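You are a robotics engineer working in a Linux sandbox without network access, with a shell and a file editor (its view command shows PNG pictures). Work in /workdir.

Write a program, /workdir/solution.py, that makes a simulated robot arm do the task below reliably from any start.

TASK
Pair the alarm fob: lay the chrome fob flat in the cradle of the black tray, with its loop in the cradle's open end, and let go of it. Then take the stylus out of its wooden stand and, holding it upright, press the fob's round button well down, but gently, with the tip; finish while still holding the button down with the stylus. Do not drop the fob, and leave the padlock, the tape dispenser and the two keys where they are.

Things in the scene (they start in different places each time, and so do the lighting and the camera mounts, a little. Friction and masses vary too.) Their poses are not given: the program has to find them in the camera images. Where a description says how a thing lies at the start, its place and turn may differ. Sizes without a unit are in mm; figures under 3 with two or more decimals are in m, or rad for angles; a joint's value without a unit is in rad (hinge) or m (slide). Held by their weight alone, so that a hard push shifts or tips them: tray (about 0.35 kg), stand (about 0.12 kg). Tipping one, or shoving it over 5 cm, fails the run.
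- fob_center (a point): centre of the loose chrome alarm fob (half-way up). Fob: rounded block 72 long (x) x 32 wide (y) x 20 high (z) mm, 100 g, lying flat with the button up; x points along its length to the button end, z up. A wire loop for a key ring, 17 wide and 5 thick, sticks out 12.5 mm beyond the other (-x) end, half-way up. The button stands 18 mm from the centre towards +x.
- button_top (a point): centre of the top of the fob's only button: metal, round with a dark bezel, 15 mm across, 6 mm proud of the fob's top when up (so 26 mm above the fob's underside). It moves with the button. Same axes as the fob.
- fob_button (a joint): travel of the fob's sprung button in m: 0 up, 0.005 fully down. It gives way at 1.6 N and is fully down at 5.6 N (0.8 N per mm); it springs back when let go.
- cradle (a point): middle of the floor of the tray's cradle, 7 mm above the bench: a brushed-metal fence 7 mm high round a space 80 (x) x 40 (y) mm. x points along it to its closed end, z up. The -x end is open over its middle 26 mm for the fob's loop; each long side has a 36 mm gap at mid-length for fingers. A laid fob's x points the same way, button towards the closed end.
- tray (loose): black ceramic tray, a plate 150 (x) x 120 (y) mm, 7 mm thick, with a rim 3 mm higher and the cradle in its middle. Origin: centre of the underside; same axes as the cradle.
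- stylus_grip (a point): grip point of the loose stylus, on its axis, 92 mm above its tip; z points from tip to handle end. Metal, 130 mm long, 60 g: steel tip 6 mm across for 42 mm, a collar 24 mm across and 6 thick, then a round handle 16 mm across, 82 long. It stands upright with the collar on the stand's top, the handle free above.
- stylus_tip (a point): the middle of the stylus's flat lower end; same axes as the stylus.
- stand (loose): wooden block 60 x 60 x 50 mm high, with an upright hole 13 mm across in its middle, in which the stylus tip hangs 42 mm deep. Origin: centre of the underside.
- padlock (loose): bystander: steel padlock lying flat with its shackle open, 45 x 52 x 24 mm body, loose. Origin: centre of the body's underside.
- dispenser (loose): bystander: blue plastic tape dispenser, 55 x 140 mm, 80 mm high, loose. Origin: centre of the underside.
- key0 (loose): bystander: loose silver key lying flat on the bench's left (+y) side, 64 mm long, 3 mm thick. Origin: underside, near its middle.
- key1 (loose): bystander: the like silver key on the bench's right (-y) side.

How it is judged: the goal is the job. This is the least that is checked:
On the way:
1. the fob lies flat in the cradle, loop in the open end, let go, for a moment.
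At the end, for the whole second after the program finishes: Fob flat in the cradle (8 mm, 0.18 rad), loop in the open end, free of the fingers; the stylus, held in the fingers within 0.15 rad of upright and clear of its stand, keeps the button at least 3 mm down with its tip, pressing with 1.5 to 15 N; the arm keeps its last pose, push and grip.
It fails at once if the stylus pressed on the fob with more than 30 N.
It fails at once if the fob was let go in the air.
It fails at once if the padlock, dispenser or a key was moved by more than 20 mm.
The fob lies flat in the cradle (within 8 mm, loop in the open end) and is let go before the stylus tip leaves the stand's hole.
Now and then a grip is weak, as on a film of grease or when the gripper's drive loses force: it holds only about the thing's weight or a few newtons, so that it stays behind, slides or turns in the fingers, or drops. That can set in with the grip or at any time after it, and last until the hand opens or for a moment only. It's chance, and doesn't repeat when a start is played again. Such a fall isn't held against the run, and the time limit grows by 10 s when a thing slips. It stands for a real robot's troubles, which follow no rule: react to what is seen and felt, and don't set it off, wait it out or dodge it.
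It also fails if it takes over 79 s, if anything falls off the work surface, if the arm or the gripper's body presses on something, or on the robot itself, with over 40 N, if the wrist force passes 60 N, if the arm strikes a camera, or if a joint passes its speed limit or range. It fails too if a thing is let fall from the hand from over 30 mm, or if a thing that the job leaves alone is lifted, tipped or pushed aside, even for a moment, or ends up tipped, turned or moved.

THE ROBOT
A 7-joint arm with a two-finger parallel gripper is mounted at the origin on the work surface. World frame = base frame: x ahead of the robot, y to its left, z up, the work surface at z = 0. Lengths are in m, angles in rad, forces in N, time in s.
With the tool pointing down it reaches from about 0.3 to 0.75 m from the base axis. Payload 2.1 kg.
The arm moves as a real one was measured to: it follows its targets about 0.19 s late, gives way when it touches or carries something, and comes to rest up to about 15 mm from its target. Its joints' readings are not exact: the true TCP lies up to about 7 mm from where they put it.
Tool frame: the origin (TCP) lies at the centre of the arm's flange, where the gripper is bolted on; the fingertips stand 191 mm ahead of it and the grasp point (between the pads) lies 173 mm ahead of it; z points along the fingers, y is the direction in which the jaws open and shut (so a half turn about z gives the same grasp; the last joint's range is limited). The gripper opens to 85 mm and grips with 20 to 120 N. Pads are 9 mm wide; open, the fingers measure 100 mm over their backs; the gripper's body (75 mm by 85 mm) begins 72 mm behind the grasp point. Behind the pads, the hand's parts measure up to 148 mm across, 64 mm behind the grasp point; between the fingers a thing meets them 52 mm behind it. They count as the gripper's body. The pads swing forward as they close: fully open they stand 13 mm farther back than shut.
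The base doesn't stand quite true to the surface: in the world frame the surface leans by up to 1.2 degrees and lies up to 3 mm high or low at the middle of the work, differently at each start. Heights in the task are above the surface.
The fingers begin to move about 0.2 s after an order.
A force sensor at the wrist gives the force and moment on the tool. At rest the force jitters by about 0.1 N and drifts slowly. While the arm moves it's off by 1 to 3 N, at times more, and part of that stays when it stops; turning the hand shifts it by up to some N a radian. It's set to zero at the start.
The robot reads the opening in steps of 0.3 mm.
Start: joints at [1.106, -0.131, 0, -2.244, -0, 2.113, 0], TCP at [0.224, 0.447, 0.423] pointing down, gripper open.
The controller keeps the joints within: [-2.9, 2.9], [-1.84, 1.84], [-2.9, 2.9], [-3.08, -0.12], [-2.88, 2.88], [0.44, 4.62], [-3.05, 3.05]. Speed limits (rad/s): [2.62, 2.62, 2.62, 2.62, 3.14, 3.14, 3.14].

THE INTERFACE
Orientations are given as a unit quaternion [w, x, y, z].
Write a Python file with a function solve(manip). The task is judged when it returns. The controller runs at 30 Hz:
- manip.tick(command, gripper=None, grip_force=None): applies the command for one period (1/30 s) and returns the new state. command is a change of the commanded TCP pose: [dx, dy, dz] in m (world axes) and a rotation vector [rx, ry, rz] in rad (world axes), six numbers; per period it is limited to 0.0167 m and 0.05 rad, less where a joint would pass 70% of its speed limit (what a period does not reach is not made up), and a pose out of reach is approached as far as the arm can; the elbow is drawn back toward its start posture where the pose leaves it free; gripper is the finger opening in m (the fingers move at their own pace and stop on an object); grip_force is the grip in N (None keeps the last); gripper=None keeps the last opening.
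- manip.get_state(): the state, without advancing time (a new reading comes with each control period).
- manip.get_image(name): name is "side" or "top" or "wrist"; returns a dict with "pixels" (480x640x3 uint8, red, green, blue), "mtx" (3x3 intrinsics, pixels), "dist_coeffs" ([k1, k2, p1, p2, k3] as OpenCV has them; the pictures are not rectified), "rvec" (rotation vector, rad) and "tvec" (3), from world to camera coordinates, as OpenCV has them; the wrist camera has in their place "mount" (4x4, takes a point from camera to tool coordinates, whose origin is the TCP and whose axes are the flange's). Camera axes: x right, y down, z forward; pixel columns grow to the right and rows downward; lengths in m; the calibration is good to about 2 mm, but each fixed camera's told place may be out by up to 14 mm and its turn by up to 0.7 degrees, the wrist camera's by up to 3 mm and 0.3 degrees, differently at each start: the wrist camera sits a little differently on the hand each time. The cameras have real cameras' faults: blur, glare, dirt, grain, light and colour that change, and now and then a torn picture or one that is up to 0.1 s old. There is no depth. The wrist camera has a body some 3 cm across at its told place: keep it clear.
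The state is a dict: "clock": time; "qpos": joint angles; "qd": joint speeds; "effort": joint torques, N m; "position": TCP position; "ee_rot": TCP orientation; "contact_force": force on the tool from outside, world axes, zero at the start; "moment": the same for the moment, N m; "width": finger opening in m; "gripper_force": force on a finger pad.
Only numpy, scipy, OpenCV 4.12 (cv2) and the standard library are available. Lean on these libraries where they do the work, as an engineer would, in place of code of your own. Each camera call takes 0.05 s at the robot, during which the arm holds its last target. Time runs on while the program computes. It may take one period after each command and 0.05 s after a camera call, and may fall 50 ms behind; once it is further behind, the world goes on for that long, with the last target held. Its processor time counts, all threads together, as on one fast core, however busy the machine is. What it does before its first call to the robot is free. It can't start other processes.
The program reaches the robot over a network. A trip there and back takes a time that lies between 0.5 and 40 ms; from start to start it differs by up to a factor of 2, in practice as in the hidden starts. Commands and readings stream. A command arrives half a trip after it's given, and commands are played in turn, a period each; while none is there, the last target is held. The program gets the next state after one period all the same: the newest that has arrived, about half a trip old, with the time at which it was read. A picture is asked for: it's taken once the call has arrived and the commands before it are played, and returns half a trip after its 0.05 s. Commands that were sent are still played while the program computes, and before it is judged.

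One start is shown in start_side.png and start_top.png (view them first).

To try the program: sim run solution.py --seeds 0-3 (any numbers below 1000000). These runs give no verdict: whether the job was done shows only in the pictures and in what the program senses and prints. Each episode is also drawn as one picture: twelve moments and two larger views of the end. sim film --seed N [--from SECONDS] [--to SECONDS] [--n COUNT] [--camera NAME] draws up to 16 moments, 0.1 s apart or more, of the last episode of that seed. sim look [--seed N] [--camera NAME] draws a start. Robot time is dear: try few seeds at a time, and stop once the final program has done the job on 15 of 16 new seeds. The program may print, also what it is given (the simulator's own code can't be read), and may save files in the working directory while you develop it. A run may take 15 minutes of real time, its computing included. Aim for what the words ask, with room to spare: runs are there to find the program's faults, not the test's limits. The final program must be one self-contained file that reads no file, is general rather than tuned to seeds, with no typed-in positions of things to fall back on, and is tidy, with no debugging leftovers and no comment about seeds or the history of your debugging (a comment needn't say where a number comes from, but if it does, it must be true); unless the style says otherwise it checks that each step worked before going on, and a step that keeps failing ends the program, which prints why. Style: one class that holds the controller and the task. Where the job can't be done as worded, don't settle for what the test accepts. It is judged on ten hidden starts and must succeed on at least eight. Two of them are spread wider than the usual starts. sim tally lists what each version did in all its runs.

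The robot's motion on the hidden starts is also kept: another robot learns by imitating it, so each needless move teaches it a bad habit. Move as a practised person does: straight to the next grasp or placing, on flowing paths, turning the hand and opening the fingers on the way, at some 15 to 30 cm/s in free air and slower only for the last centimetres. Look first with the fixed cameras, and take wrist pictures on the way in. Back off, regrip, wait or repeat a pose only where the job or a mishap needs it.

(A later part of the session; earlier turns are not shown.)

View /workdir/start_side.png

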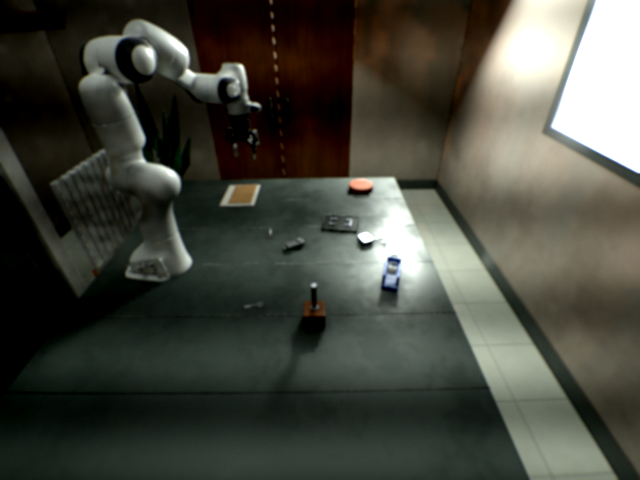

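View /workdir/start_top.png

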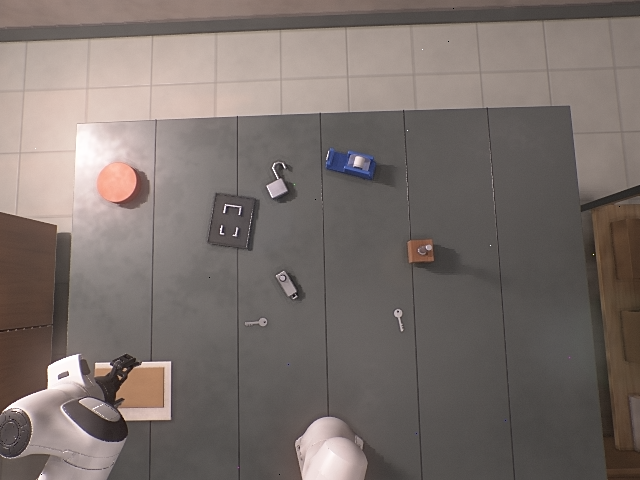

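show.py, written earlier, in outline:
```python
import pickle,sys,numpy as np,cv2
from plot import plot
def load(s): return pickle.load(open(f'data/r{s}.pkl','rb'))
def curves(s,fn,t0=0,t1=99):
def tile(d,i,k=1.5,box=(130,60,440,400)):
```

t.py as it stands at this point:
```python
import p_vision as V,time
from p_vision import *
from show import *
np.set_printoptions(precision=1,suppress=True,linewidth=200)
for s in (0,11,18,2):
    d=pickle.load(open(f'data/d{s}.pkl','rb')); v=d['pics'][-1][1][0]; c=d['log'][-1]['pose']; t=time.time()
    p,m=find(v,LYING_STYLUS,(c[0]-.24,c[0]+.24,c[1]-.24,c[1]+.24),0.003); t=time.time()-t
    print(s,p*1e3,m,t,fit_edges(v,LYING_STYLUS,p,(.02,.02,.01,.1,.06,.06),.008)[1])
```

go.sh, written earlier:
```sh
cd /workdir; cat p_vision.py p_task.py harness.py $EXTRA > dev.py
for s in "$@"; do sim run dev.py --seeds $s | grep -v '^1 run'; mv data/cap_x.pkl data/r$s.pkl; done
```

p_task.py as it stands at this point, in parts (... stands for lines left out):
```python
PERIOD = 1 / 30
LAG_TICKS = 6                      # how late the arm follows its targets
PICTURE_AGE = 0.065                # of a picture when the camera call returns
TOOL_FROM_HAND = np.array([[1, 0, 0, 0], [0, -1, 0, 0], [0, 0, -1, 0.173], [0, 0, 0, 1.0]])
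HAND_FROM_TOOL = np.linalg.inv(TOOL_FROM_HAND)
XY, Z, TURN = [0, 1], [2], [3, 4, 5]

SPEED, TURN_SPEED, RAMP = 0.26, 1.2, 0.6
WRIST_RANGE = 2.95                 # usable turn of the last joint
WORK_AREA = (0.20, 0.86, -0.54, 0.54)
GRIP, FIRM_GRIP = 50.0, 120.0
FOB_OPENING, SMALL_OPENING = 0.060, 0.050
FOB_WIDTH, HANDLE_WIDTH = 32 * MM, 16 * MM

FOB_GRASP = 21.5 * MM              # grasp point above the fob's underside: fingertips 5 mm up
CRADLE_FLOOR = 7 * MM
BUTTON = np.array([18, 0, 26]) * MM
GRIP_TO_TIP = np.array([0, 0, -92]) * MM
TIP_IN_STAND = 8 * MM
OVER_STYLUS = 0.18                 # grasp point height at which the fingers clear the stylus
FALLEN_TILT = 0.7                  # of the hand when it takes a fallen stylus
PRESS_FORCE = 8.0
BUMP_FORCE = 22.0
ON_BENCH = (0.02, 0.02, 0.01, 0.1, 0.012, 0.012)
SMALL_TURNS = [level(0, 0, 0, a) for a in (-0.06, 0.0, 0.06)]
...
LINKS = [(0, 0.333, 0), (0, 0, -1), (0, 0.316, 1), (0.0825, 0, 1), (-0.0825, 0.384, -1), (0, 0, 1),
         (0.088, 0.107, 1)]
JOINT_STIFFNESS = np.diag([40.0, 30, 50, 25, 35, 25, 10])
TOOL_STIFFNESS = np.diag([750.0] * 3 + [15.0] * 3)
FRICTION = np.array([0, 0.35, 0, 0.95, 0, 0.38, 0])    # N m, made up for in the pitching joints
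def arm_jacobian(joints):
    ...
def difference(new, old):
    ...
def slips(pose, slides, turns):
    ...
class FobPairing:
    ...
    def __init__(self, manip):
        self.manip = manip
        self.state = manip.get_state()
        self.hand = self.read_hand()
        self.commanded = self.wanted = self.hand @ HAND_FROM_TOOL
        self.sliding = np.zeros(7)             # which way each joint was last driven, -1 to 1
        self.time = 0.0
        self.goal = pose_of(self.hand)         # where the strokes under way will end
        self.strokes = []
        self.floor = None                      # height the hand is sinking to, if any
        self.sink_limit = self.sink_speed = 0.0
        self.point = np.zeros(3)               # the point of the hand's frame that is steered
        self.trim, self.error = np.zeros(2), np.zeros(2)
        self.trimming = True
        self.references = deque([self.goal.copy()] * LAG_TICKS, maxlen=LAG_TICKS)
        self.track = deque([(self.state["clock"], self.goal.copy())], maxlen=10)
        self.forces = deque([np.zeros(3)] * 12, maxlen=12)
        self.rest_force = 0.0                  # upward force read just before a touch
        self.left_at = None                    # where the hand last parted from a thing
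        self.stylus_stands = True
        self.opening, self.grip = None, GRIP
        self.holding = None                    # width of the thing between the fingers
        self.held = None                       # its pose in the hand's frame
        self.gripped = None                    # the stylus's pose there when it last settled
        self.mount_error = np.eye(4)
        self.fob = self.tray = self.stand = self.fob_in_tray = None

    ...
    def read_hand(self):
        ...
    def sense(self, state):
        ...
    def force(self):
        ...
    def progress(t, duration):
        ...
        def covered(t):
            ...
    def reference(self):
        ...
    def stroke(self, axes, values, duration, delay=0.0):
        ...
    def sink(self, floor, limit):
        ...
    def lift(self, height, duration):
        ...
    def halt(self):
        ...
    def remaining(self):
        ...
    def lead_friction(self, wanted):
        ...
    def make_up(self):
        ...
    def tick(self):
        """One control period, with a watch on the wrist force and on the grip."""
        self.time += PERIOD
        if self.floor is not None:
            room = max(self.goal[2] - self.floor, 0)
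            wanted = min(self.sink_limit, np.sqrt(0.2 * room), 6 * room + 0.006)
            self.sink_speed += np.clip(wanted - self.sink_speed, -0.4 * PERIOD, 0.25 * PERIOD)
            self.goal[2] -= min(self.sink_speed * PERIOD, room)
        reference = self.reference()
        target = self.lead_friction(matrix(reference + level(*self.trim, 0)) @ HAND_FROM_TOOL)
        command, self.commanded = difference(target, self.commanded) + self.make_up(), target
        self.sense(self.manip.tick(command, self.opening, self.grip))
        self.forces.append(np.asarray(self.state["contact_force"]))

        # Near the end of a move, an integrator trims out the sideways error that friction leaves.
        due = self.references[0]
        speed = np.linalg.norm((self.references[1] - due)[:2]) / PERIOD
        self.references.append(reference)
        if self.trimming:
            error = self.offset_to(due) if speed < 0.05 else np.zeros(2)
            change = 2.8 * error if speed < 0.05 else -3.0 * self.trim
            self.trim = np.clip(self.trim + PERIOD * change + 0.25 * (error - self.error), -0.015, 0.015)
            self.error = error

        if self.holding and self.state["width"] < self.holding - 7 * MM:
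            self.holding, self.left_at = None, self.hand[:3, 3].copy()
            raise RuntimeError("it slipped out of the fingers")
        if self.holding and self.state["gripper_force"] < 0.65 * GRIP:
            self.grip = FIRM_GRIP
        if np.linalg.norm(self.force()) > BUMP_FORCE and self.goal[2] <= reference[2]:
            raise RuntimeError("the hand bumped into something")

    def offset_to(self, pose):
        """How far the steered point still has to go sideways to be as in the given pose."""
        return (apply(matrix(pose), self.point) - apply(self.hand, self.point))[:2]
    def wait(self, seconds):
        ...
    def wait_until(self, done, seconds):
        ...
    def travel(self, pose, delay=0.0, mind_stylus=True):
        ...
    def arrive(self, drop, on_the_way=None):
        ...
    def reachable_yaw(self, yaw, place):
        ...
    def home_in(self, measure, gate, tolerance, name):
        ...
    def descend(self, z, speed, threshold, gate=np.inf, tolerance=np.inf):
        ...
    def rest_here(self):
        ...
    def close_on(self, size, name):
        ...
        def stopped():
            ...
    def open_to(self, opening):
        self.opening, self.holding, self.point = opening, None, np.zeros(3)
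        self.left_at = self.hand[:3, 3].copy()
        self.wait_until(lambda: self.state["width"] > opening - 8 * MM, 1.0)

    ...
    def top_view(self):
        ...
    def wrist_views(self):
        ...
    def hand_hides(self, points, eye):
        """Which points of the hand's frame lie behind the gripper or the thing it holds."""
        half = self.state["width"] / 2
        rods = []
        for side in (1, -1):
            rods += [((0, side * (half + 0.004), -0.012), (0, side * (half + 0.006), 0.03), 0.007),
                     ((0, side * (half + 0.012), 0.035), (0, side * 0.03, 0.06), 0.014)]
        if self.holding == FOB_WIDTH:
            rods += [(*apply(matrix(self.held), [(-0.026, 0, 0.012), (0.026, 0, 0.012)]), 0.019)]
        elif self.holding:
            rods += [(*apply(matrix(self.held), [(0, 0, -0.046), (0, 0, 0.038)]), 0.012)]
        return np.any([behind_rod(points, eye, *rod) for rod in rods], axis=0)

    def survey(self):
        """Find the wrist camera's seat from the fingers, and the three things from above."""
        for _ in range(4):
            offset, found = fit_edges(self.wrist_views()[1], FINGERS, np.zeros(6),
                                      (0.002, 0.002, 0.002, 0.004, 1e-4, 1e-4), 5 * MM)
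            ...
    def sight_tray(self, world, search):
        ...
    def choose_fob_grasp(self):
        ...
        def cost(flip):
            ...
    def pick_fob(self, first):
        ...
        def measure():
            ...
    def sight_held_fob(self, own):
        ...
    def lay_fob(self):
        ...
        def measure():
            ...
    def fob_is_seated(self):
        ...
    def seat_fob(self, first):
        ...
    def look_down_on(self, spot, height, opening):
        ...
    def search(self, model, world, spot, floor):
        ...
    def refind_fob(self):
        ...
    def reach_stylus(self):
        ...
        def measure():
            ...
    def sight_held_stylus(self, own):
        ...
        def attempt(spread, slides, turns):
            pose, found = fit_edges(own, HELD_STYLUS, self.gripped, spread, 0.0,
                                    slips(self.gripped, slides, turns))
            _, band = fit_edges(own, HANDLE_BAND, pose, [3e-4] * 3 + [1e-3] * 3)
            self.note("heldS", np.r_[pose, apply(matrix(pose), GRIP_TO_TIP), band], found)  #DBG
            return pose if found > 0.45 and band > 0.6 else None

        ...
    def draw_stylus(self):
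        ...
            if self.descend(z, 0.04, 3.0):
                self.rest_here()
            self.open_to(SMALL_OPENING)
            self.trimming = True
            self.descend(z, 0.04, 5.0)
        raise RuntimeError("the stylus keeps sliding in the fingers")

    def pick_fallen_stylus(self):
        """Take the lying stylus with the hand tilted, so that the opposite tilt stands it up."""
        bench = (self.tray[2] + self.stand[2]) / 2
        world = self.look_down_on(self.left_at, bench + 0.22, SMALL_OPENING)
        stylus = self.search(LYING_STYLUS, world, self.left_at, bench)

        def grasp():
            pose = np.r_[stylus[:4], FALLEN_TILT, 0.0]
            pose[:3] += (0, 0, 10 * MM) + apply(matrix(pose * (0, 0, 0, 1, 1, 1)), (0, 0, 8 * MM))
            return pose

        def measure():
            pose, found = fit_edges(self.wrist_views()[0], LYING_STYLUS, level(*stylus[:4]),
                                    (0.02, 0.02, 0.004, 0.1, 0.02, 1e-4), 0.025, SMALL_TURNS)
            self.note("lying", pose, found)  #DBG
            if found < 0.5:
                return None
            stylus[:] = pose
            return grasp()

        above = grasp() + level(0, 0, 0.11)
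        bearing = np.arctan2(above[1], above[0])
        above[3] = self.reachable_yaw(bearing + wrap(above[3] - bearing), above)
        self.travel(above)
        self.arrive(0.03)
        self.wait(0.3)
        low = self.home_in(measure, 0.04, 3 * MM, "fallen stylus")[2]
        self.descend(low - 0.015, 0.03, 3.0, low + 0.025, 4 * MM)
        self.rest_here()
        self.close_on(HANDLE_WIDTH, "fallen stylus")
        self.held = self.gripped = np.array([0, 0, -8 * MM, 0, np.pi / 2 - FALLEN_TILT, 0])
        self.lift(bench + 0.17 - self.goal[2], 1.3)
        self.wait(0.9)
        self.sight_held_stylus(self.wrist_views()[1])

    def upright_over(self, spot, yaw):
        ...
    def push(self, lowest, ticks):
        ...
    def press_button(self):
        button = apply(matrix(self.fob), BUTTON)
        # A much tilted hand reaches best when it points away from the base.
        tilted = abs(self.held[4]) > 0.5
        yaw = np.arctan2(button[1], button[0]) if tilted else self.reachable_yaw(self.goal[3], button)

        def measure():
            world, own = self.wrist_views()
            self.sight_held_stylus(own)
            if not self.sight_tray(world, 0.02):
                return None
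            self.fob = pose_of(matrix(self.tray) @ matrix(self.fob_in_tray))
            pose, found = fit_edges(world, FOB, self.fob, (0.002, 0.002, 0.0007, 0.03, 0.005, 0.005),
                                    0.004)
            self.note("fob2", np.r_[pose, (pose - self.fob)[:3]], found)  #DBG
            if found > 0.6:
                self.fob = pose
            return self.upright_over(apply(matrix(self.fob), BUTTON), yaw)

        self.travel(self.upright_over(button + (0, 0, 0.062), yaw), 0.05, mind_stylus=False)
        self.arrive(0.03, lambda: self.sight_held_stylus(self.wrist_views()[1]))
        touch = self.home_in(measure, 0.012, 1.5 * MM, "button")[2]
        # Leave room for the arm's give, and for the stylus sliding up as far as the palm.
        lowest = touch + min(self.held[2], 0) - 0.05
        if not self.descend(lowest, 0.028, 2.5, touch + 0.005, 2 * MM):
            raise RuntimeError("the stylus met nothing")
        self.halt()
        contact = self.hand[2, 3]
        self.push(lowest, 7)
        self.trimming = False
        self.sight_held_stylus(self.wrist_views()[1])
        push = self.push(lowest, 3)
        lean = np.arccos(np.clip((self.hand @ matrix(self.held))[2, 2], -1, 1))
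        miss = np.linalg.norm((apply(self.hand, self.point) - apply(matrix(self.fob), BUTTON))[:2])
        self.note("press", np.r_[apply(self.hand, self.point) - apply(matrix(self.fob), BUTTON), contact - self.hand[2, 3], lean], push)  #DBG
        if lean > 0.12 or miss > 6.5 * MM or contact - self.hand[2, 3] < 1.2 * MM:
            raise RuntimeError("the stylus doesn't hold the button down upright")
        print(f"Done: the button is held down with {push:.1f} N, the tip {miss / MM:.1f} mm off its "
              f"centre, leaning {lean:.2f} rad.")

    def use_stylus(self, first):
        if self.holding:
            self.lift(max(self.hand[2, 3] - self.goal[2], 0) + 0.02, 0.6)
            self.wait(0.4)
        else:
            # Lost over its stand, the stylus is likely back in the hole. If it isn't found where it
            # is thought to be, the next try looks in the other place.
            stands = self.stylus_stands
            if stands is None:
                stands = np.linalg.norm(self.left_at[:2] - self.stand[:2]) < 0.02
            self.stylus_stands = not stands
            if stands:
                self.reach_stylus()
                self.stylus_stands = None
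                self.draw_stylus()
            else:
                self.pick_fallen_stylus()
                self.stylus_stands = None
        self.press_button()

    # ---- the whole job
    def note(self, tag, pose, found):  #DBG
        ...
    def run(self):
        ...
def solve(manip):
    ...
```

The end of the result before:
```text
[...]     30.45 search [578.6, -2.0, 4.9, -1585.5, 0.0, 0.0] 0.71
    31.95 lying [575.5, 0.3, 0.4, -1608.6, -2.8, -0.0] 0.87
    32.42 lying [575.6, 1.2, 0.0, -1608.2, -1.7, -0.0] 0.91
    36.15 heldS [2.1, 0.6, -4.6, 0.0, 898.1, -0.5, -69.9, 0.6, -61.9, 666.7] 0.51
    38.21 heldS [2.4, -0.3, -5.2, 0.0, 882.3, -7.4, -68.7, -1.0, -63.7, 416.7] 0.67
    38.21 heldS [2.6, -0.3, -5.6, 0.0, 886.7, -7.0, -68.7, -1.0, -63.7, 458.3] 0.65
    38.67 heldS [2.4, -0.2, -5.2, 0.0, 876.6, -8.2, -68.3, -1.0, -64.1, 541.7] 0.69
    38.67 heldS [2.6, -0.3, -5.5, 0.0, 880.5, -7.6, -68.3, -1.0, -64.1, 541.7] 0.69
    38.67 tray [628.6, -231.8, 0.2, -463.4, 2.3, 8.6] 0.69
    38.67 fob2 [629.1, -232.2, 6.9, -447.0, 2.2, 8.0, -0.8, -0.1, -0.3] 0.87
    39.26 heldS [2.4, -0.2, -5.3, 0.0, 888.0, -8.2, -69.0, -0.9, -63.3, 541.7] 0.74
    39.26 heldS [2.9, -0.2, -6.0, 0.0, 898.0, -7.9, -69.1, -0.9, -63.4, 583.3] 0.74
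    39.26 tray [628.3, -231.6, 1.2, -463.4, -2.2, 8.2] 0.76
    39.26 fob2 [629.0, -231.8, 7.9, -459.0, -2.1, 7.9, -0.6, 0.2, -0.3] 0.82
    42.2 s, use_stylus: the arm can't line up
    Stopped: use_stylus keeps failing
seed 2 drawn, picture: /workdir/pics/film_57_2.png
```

```bash
cd /workdir; cat > t.py <<'E'
from show import *
d=load(11); ims=[tile(d,i,1.1,(100,0,500,400)) for i,p in enumerate(d['pics']) if 24<p[0]<32.1][:8]
d=load(2); ims+=[tile(d,i,1.1,(100,0,500,400)) for i,p in enumerate(d['pics']) if 20<p[0]<21 or p[0]>36]
grid(ims,'pics/b.png'); curves(2,'pics/a.png',19,43)
np.set_printoptions(precision=2,suppress=True)
for s in (11,2):
  for l in load(s)['log'][600::45]: print(round(l['clock'],1),l['qpos'],l['err']*1e3,l['pose'][3:]-l['ref'][3:],l['trim']*1e3)
E
python3 t.py
```

View /workdir/pics/b.png

View /workdir/pics/a.png

```text
21.1 [ 0.14  0.58 -0.05 -1.83 -0.69  2.   -0.78] [-1.09  2.6  -1.89] [0.02 0.   0.01] [1.31 0.71]
22.6 [ 0.23  0.66 -0.15 -1.83 -0.65  2.09 -0.76] [ 0.07 -0.12 -3.75] [0.02 0.01 0.01] [0.07 2.34]
24.1 [ 0.29  0.66 -0.21 -1.82 -0.62  2.1  -0.77] [-5.49  0.   13.81] [-0.01  0.01 -0.02] [-4.76  2.58]
25.6 [ 0.23  0.34 -0.12 -1.84  0.01  2.17 -0.82] [-13.32  10.58   4.7 ] [ 0.15  0.2  -0.02] [-0.82  0.15]
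27.2 [ 0.01  0.56  0.52 -2.12  0.61  3.53 -0.73] [ 5.21  3.35 -3.28] [ 0.03  0.04 -0.  ] [2.68 4.02]
29.0 [ 0.15  0.6   0.29 -2.14  0.26  3.57 -0.37] [-1.59  1.09  3.34] [ 0.03  0.03 -0.01] [-1.82  8.32]
30.5 [ 0.25  0.62  0.15 -2.16  0.11  3.65 -0.19] [ -1.77  -0.19 -19.29] [ 0.03 -0.01 -0.02] [-10.52   7.92]
32.2 [ 0.29  0.48  0.1  -2.2   0.06  3.53 -0.11] [ 2.87  1.3  -2.73] [ 0.03  0.02 -0.01] [-4.45  7.04]
33.9 [ 0.33  0.59  0.05 -2.16  0.04  3.58 -0.07] [ 0.94  1.5  -0.99] [ 0.03  0.04 -0.02] [3.76 9.14]
35.5 [ 0.34  0.62  0.04 -2.17  0.03  3.66 -0.06] [ -2.31  -0.41 -19.87] [ 0.03 -0.01 -0.02] [-8.63  7.07]
37.1 [ 0.34  0.53  0.04 -2.18  0.01  3.55 -0.04] [7.26 5.26 0.96] [ 0.03  0.04 -0.01] [3.05 8.88]
38.7 [ 0.35  0.61  0.03 -2.15  0.01  3.6  -0.04] [-2.08 -0.18 -4.35] [ 0.03  0.03 -0.02] [3.05 8.95]
21.1 [-0.32  0.53  0.1  -1.95  0.79  2.15  0.83] [-2.01  0.41 -3.45] [-0.02  0.01 -0.01] [-0.95 -2.55]
22.6 [-0.4   0.63  0.19 -1.93  0.76  2.23  0.81] [-0.52  0.24 -4.6 ] [-0.02  0.01 -0.01] [-0.32 -2.66]
24.1 [-0.46  0.46  0.24 -1.95  0.72  2.12  0.89] [-5.93  0.44 12.36] [0.02 0.02 0.02] [-11.57  -1.62]
25.6 [-0.09  0.13  0.36 -2.08  0.25  2.25  1.7 ] [ 0.48 -1.77  1.88] [ 0.01  0.14 -0.01] [-0.59 -0.18]
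27.7 [ 0.25  0.25  0.23 -1.97 -0.07  2.21  2.11] [-0.66  0.9   0.94] [ 0.01 -0.   -0.01] [2.58 2.18]
29.2 [ 0.3   0.17  0.09 -1.96 -0.04  2.13  2.02] [-3.91 -8.82  2.8 ] [-0.01 -0.01  0.01] [-1.64  0.55]
30.8 [ 0.08  0.16 -0.06 -1.96  0.01  2.13  1.63] [-1.33 -2.27  0.18] [-0.01 -0.09  0.01] [-3.26  2.5 ]
32.4 [-0.32  0.46  0.07 -1.96  0.75  2.09  0.86] [-2.81  0.42 -3.85] [-0.   -0.02 -0.02] [2.31 1.42]
33.9 [-0.4   0.57  0.16 -1.96  0.75  2.19  0.81] [-0.79 -0.52 -2.61] [-0.02 -0.   -0.02] [ 1.16 -1.55]
35.4 [-0.46  0.61  0.22 -1.95  0.74  2.23  0.79] [-2.87 -0.16 -4.83] [-0.01  0.01 -0.  ] [-2.66 -2.45]
37.0 [-0.44  0.31  0.22 -1.9   0.37  2.01  0.97] [ 5.93 -5.22  0.14] [-0.13  0.19  0.02] [-2.9 -0.3]
38.8 [-0.2   0.28 -0.26 -2.08 -1.92  3.19  1.98] [ 13.36 -28.44  -0.71] [-0.11  0.13  0.01] [  5.88 -11.82]
40.5 [-0.95  0.42  0.54 -2.03 -2.45  3.    2.29] [ -3.06 -14.71 -13.75] [-0.07  0.05  0.04] [ -4.71 -15.  ]
42.0 [-1.17  0.49  0.77 -2.08 -2.46  2.91  2.18] [  0.09 -14.28  -7.78] [-0.06  0.03  0.04] [ -7.26 -15.  ]
```

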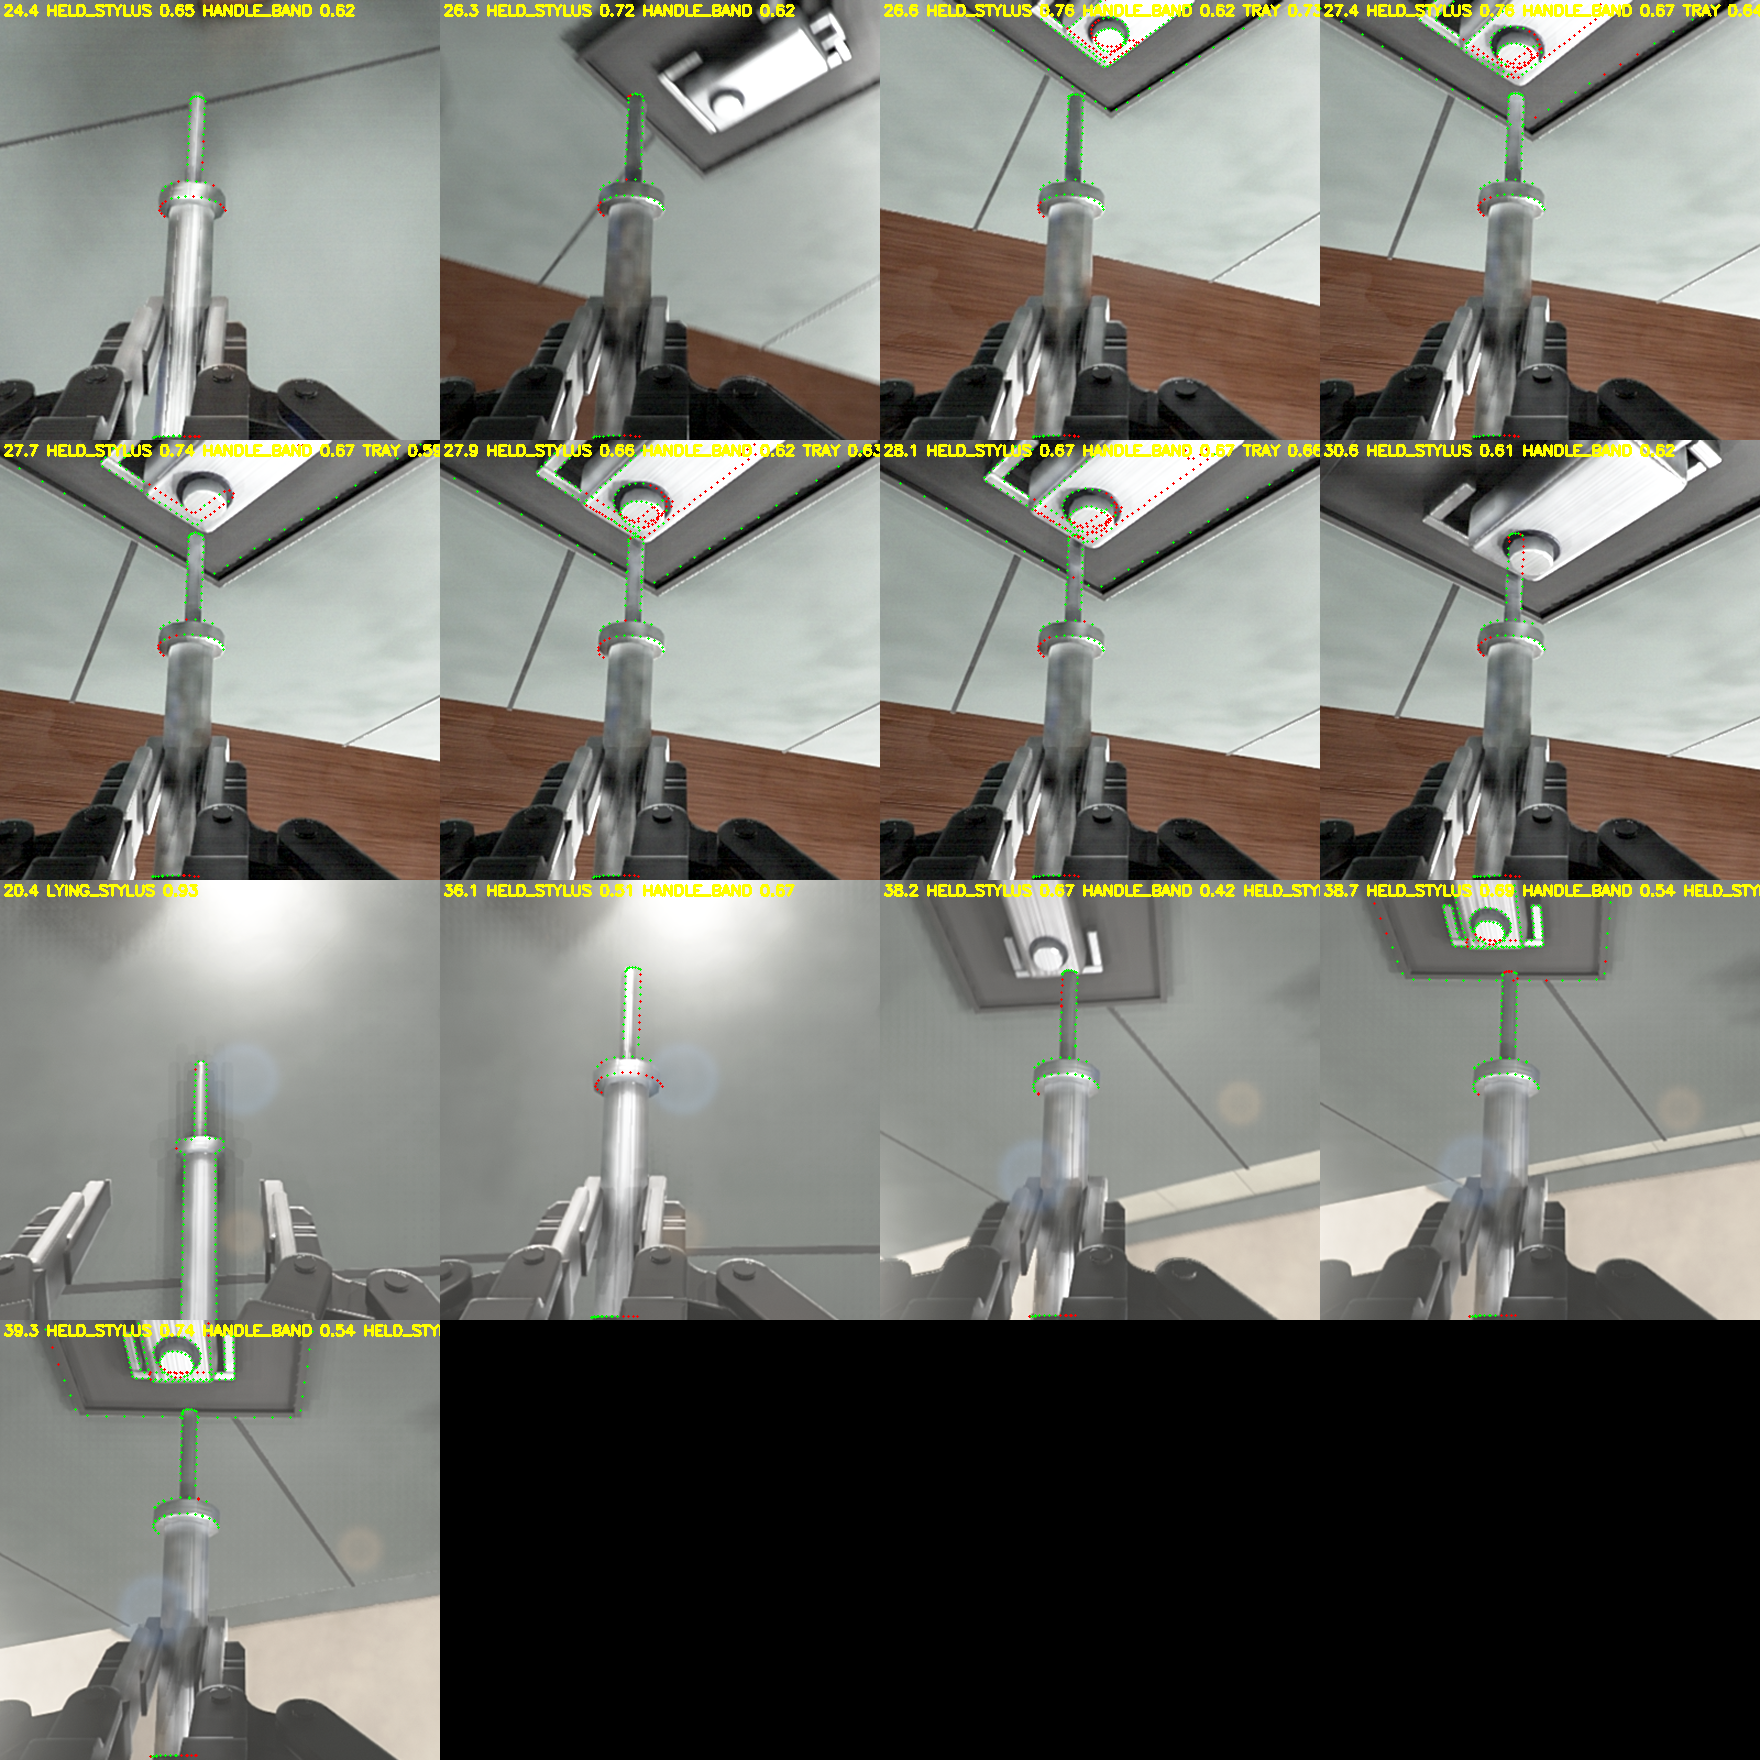

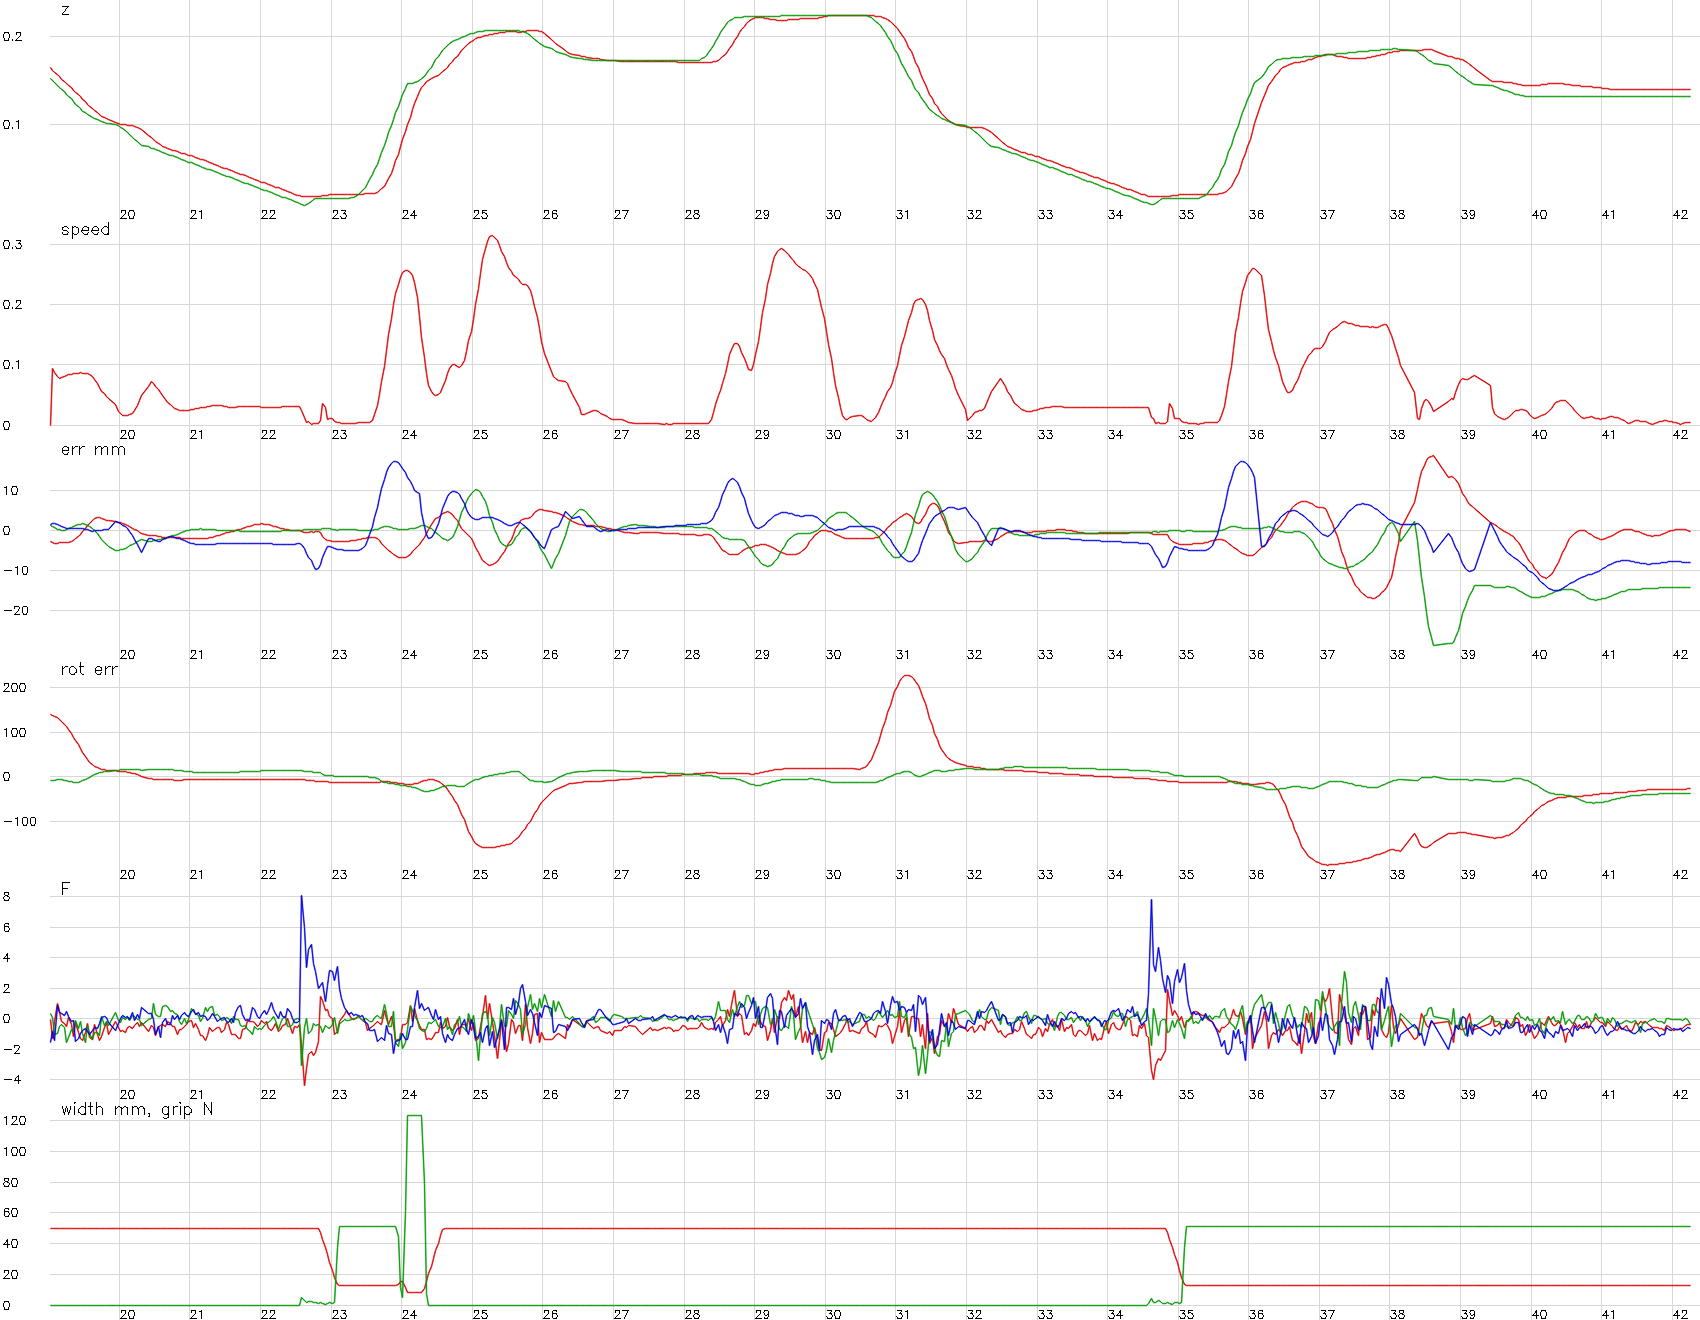

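```bash
cd /workdir; python3 - <<'E'
s=open('p_task.py').read()
s=s.replace('''        if self.holding and self.state["width"] < self.holding - 7 * MM:
            self.holding, self.left_at = None, self.hand[:3, 3].copy()
            raise RuntimeError("it slipped out of the fingers")
        if self.holding and self.state["gripper_force"] < 0.65 * GRIP:
            self.grip = FIRM_GRIP
''','''        if self.holding:
            if self.state["width"] > self.holding - 5 * MM:
                self.left_at = self.hand[:3, 3].copy()
            if self.state["gripper_force"] < 0.65 * GRIP:
                self.grip = FIRM_GRIP
            if self.state["width"] < self.holding / 4:
                self.holding = None
                raise RuntimeError("it slipped out of the fingers")
''')
s=s.replace("""        self.left_at = self.hand[:3, 3].copy()
        self.wait_until(lambda: self.state["width"] >""","""        self.wait_until(lambda: self.state["width"] >""")
s=s.replace("50.0, 120.0","50.0, 90.0")
s=s.replace("found > 0.45 and band > 0.6 else","found > 0.68 or (found > 0.45 and band > 0.5) else")
s=s.replace('''        # A much tilted hand reaches best when it points away from the base.
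        tilted = abs(self.held[4]) > 0.5
        yaw = np.arctan2(button[1], button[0]) if tilted else self.reachable_yaw(self.goal[3], button)
''','''        yaw, hover = self.reachable_yaw(self.goal[3], button), 0.062
        if abs(self.held[4]) > 0.5:
            # A much tilted hand leans sideways, away from the wrist's singular pose, and comes in
            # low, which keeps the fob in the picture.
            bearing = np.arctan2(button[1], button[0])
            yaw, hover = bearing + np.copysign(1.25, yaw - bearing), 0.045
''').replace("button + (0, 0, 0.062)","button + (0, 0, hover)")
s=s.replace('''            if not self.sight_tray(world, 0.02):
                return None
            self.fob = pose_of(matrix(self.tray) @ matrix(self.fob_in_tray))
''','''            hand_hides, ends = world.hidden, apply(matrix(self.fob), FOB_CORE)
            world.hidden = lambda p: hand_hides(p) | behind_rod(p, world.eye, *ends, 0.014)
            tray, found = fit_edges(world, TRAY, self.tray, (0.01, 0.01, 0.0012, 0.03, 0.008, 0.008),
                                    0.02)
            self.note("tray2", tray, found)  #DBG
            if found < 0.6:
                return None
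            world.hidden = hand_hides
            self.fob = pose_of(matrix(tray) @ matrix(self.fob_in_tray))
''')
s=s.replace("[(-0.026, 0, 0.012), (0.026, 0, 0.012)]), 0.019)","FOB_CORE), 0.019)").replace("CRADLE_FLOOR = 7","FOB_CORE = np.array([(-26, 0, 12), (26, 0, 12)]) * MM\nCRADLE_FLOOR = 7")
a=s.index("            # Lost over its stand"); b=s.index("        self.press_button()\n\n    # ---- the whole")
s=s[:a]+'''            self.fetch_stylus()
'''+s[b:]
s=s.replace('''    def use_stylus(''','''    def fetch_stylus(self):
        """Take the stylus from where it most likely is; if it isn't there, try the other place next."""
        if self.stylus_stands is None:
            self.stylus_stands = np.linalg.norm(self.left_at[:2] - self.stand[:2]) < 0.015
        stands, self.stylus_stands = self.stylus_stands, not self.stylus_stands
        if stands:
            self.reach_stylus()
        else:
            self.reach_fallen_stylus()
        self.stylus_stands, self.left_at = None, self.hand[:3, 3].copy()
        if stands:
            self.draw_stylus()
        else:
            self.raise_fallen_stylus()

    def use_stylus(''')
s=s.replace('''    def pick_fallen_stylus(self):
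        """Take the lying stylus with the hand tilted, so that the opposite tilt stands it up."""''','''    def reach_fallen_stylus(self):
        """Reach for the lying stylus with the hand tilted, so that the opposite tilt stands it up."""''')
s=s.replace('''        self.descend(low - 0.015, 0.03, 3.0, low + 0.025, 4 * MM)
        self.rest_here()
''','''        if not self.descend(low + 0.012, 0.07, 4.0, low + 0.025, 4 * MM):
            self.descend(low - 0.015, 0.03, 3.0)
        self.rest_here()

    def raise_fallen_stylus(self):
''').replace("self.lift(bench + 0.17 - self.goal[2], 1.3)","self.lift(0.15, 1.3)")
s=s.replace("self.stylus_stands = True\n","self.stylus_stands = True              # None: to be judged by where it was lost\n")
open('p_task.py','w').write(s)
E
EXTRA=x_drop.py bash go.sh 11 2 5 12| sed -n '/peaks/p;/slipped/,/drawn/p' | grep -v heldS
```

```text
  peaks (forces smoothed over 0.04 s; joint_speed as a share of its limit): {'wrist_N': 7.13, 'joint_speed': 0.4}
    16.3 s, use_stylus: it slipped out of the fingers
    18.17 search [576.3, -90.1, 2.6, 1295.2, 0.0, 0.0] 0.68
    20.60 lying [574.4, -92.1, -5.6, 1295.2, 3.5, 0.0] 0.92
    21.07 lying [573.9, -92.2, -4.7, 1291.3, -1.1, 0.0] 0.93
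    26.23 tray2 [653.4, 269.4, 0.3, -372.8, -6.6, 1.4] 0.88
    26.23 fob2 [653.0, 272.0, 7.5, -375.2, -5.8, 2.4, -0.0, 1.1, 0.1] 0.76
    26.70 tray2 [653.4, 269.2, 0.2, -376.7, -6.9, 2.8] 0.90
    26.70 fob2 [652.9, 272.0, 7.3, -388.4, -5.3, 3.6, -0.2, 1.2, 0.1] 0.88
    28.57 press [0.7, 2.2, -4.6, 3.3, 25.9] 7.35
    Done: the button is held down with 7.3 N, the tip 2.3 mm off its centre, leaning 0.03 rad.
seed 11 drawn, picture: /workdir/pics/film_58_11.png
  peaks (forces smoothed over 0.04 s; joint_speed as a share of its limit): {'wrist_N': 8.43, 'joint_speed': 0.42}
    16.2 s, use_stylus: it slipped out of the fingers
    18.11 search [605.1, 4.2, 3.4, -1317.7, 0.0, 0.0] 0.74
    20.02 lying [600.3, 6.4, -1.8, -1310.2, 3.7, -0.0] 0.90
    20.52 lying [601.0, 7.0, -0.1, -1304.6, -3.4, -0.0] 0.96
    25.70 tray2 [629.9, -234.1, -1.1, -460.1, -10.7, 12.2] 0.86
    25.70 fob2 [629.7, -233.8, 5.7, -444.1, -10.8, 11.3, -0.8, 0.3, -0.2] 0.77
    26.17 tray2 [629.8, -233.9, -1.6, -458.6, -12.1, 14.0] 0.91
    26.17 fob2 [629.4, -233.7, 5.3, -441.5, -12.4, 13.1, -1.0, 0.2, -0.1] 0.81
    28.11 press [1.4, -1.3, -4.4, 3.8, 21.2] 7.51
    Done: the button is held down with 7.5 N, the tip 1.9 mm off its centre, leaning 0.02 rad.
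seed 2 drawn, picture: /workdir/pics/film_59_2.png
  peaks (forces smoothed over 0.04 s; joint_speed as a share of its limit): {'wrist_N': 7.59, 'joint_speed': 0.5}
    16.7 s, use_stylus: it slipped out of the fingers
    18.64 search [542.7, 5.9, 2.5, 1138.8, 0.0, 0.0] 0.67
    21.04 lying [536.9, 6.2, -5.9, 1181.7, -1.2, -0.0] 0.76
    21.51 lying [539.4, 4.7, -5.1, 1147.7, 1.0, -0.0] 0.96
    21.77 lying [539.2, 5.5, -2.8, 1151.8, 3.8, -0.0] 0.90
    26.98 tray2 [528.6, 240.4, 7.0, -457.5, 6.7, 4.8] 0.83
    26.98 fob2 [527.7, 242.5, 13.8, -454.0, 6.9, 5.0, 0.3, 0.9, -0.2] 0.91
    27.51 tray2 [528.6, 241.3, 7.0, -456.0, 11.0, 7.2] 0.85
    27.51 fob2 [527.6, 243.4, 13.9, -457.3, 11.6, 7.9, 0.2, 1.0, -0.1] 0.89
    29.51 press [-0.0, 0.7, -4.9, 3.2, 19.7] 7.78
    Done: the button is held down with 7.8 N, the tip 0.7 mm off its centre, leaning 0.02 rad.
seed 5 drawn, picture: /workdir/pics/film_60_5.png
  peaks (forces smoothed over 0.04 s; joint_speed as a share of its limit): {'wrist_N': 7.03, 'joint_speed': 0.38}
    15.6 s, use_stylus: it slipped out of the fingers
    17.50 search [660.5, -58.3, 7.9, 1491.6, 0.0, 0.0] 0.58
    20.12 lying [660.1, -49.4, -2.9, 1510.9, -3.1, 0.0] 0.63
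    20.59 lying [656.4, -48.7, -3.4, 1490.9, -0.9, 0.0] 0.72
    20.86 lying [655.4, -51.6, -2.0, 1496.3, 0.9, -0.0] 0.74
    21.12 lying [655.3, -51.5, -0.8, 1498.2, 0.7, -0.0] 0.72
    26.33 tray2 [647.9, -208.3, 7.2, -380.5, -19.1, -3.5] 0.86
    26.33 fob2 [646.4, -208.1, 14.1, -388.4, -18.7, -2.6, -0.5, -0.2, -0.1] 0.81
    26.93 tray2 [647.3, -209.1, 7.4, -394.0, -17.1, -2.6] 0.84
    26.93 fob2 [646.1, -208.3, 14.3, -390.5, -16.8, -2.0, -0.2, 0.5, -0.0] 0.79
    29.21 press [-2.5, -5.2, 92.4, 3.4, 27.3] 7.46
    Done: the button is held down with 7.5 N, the tip 5.8 mm off its centre, leaning 0.03 rad.
seed 12 drawn, picture: /workdir/pics/film_61_12.png
```

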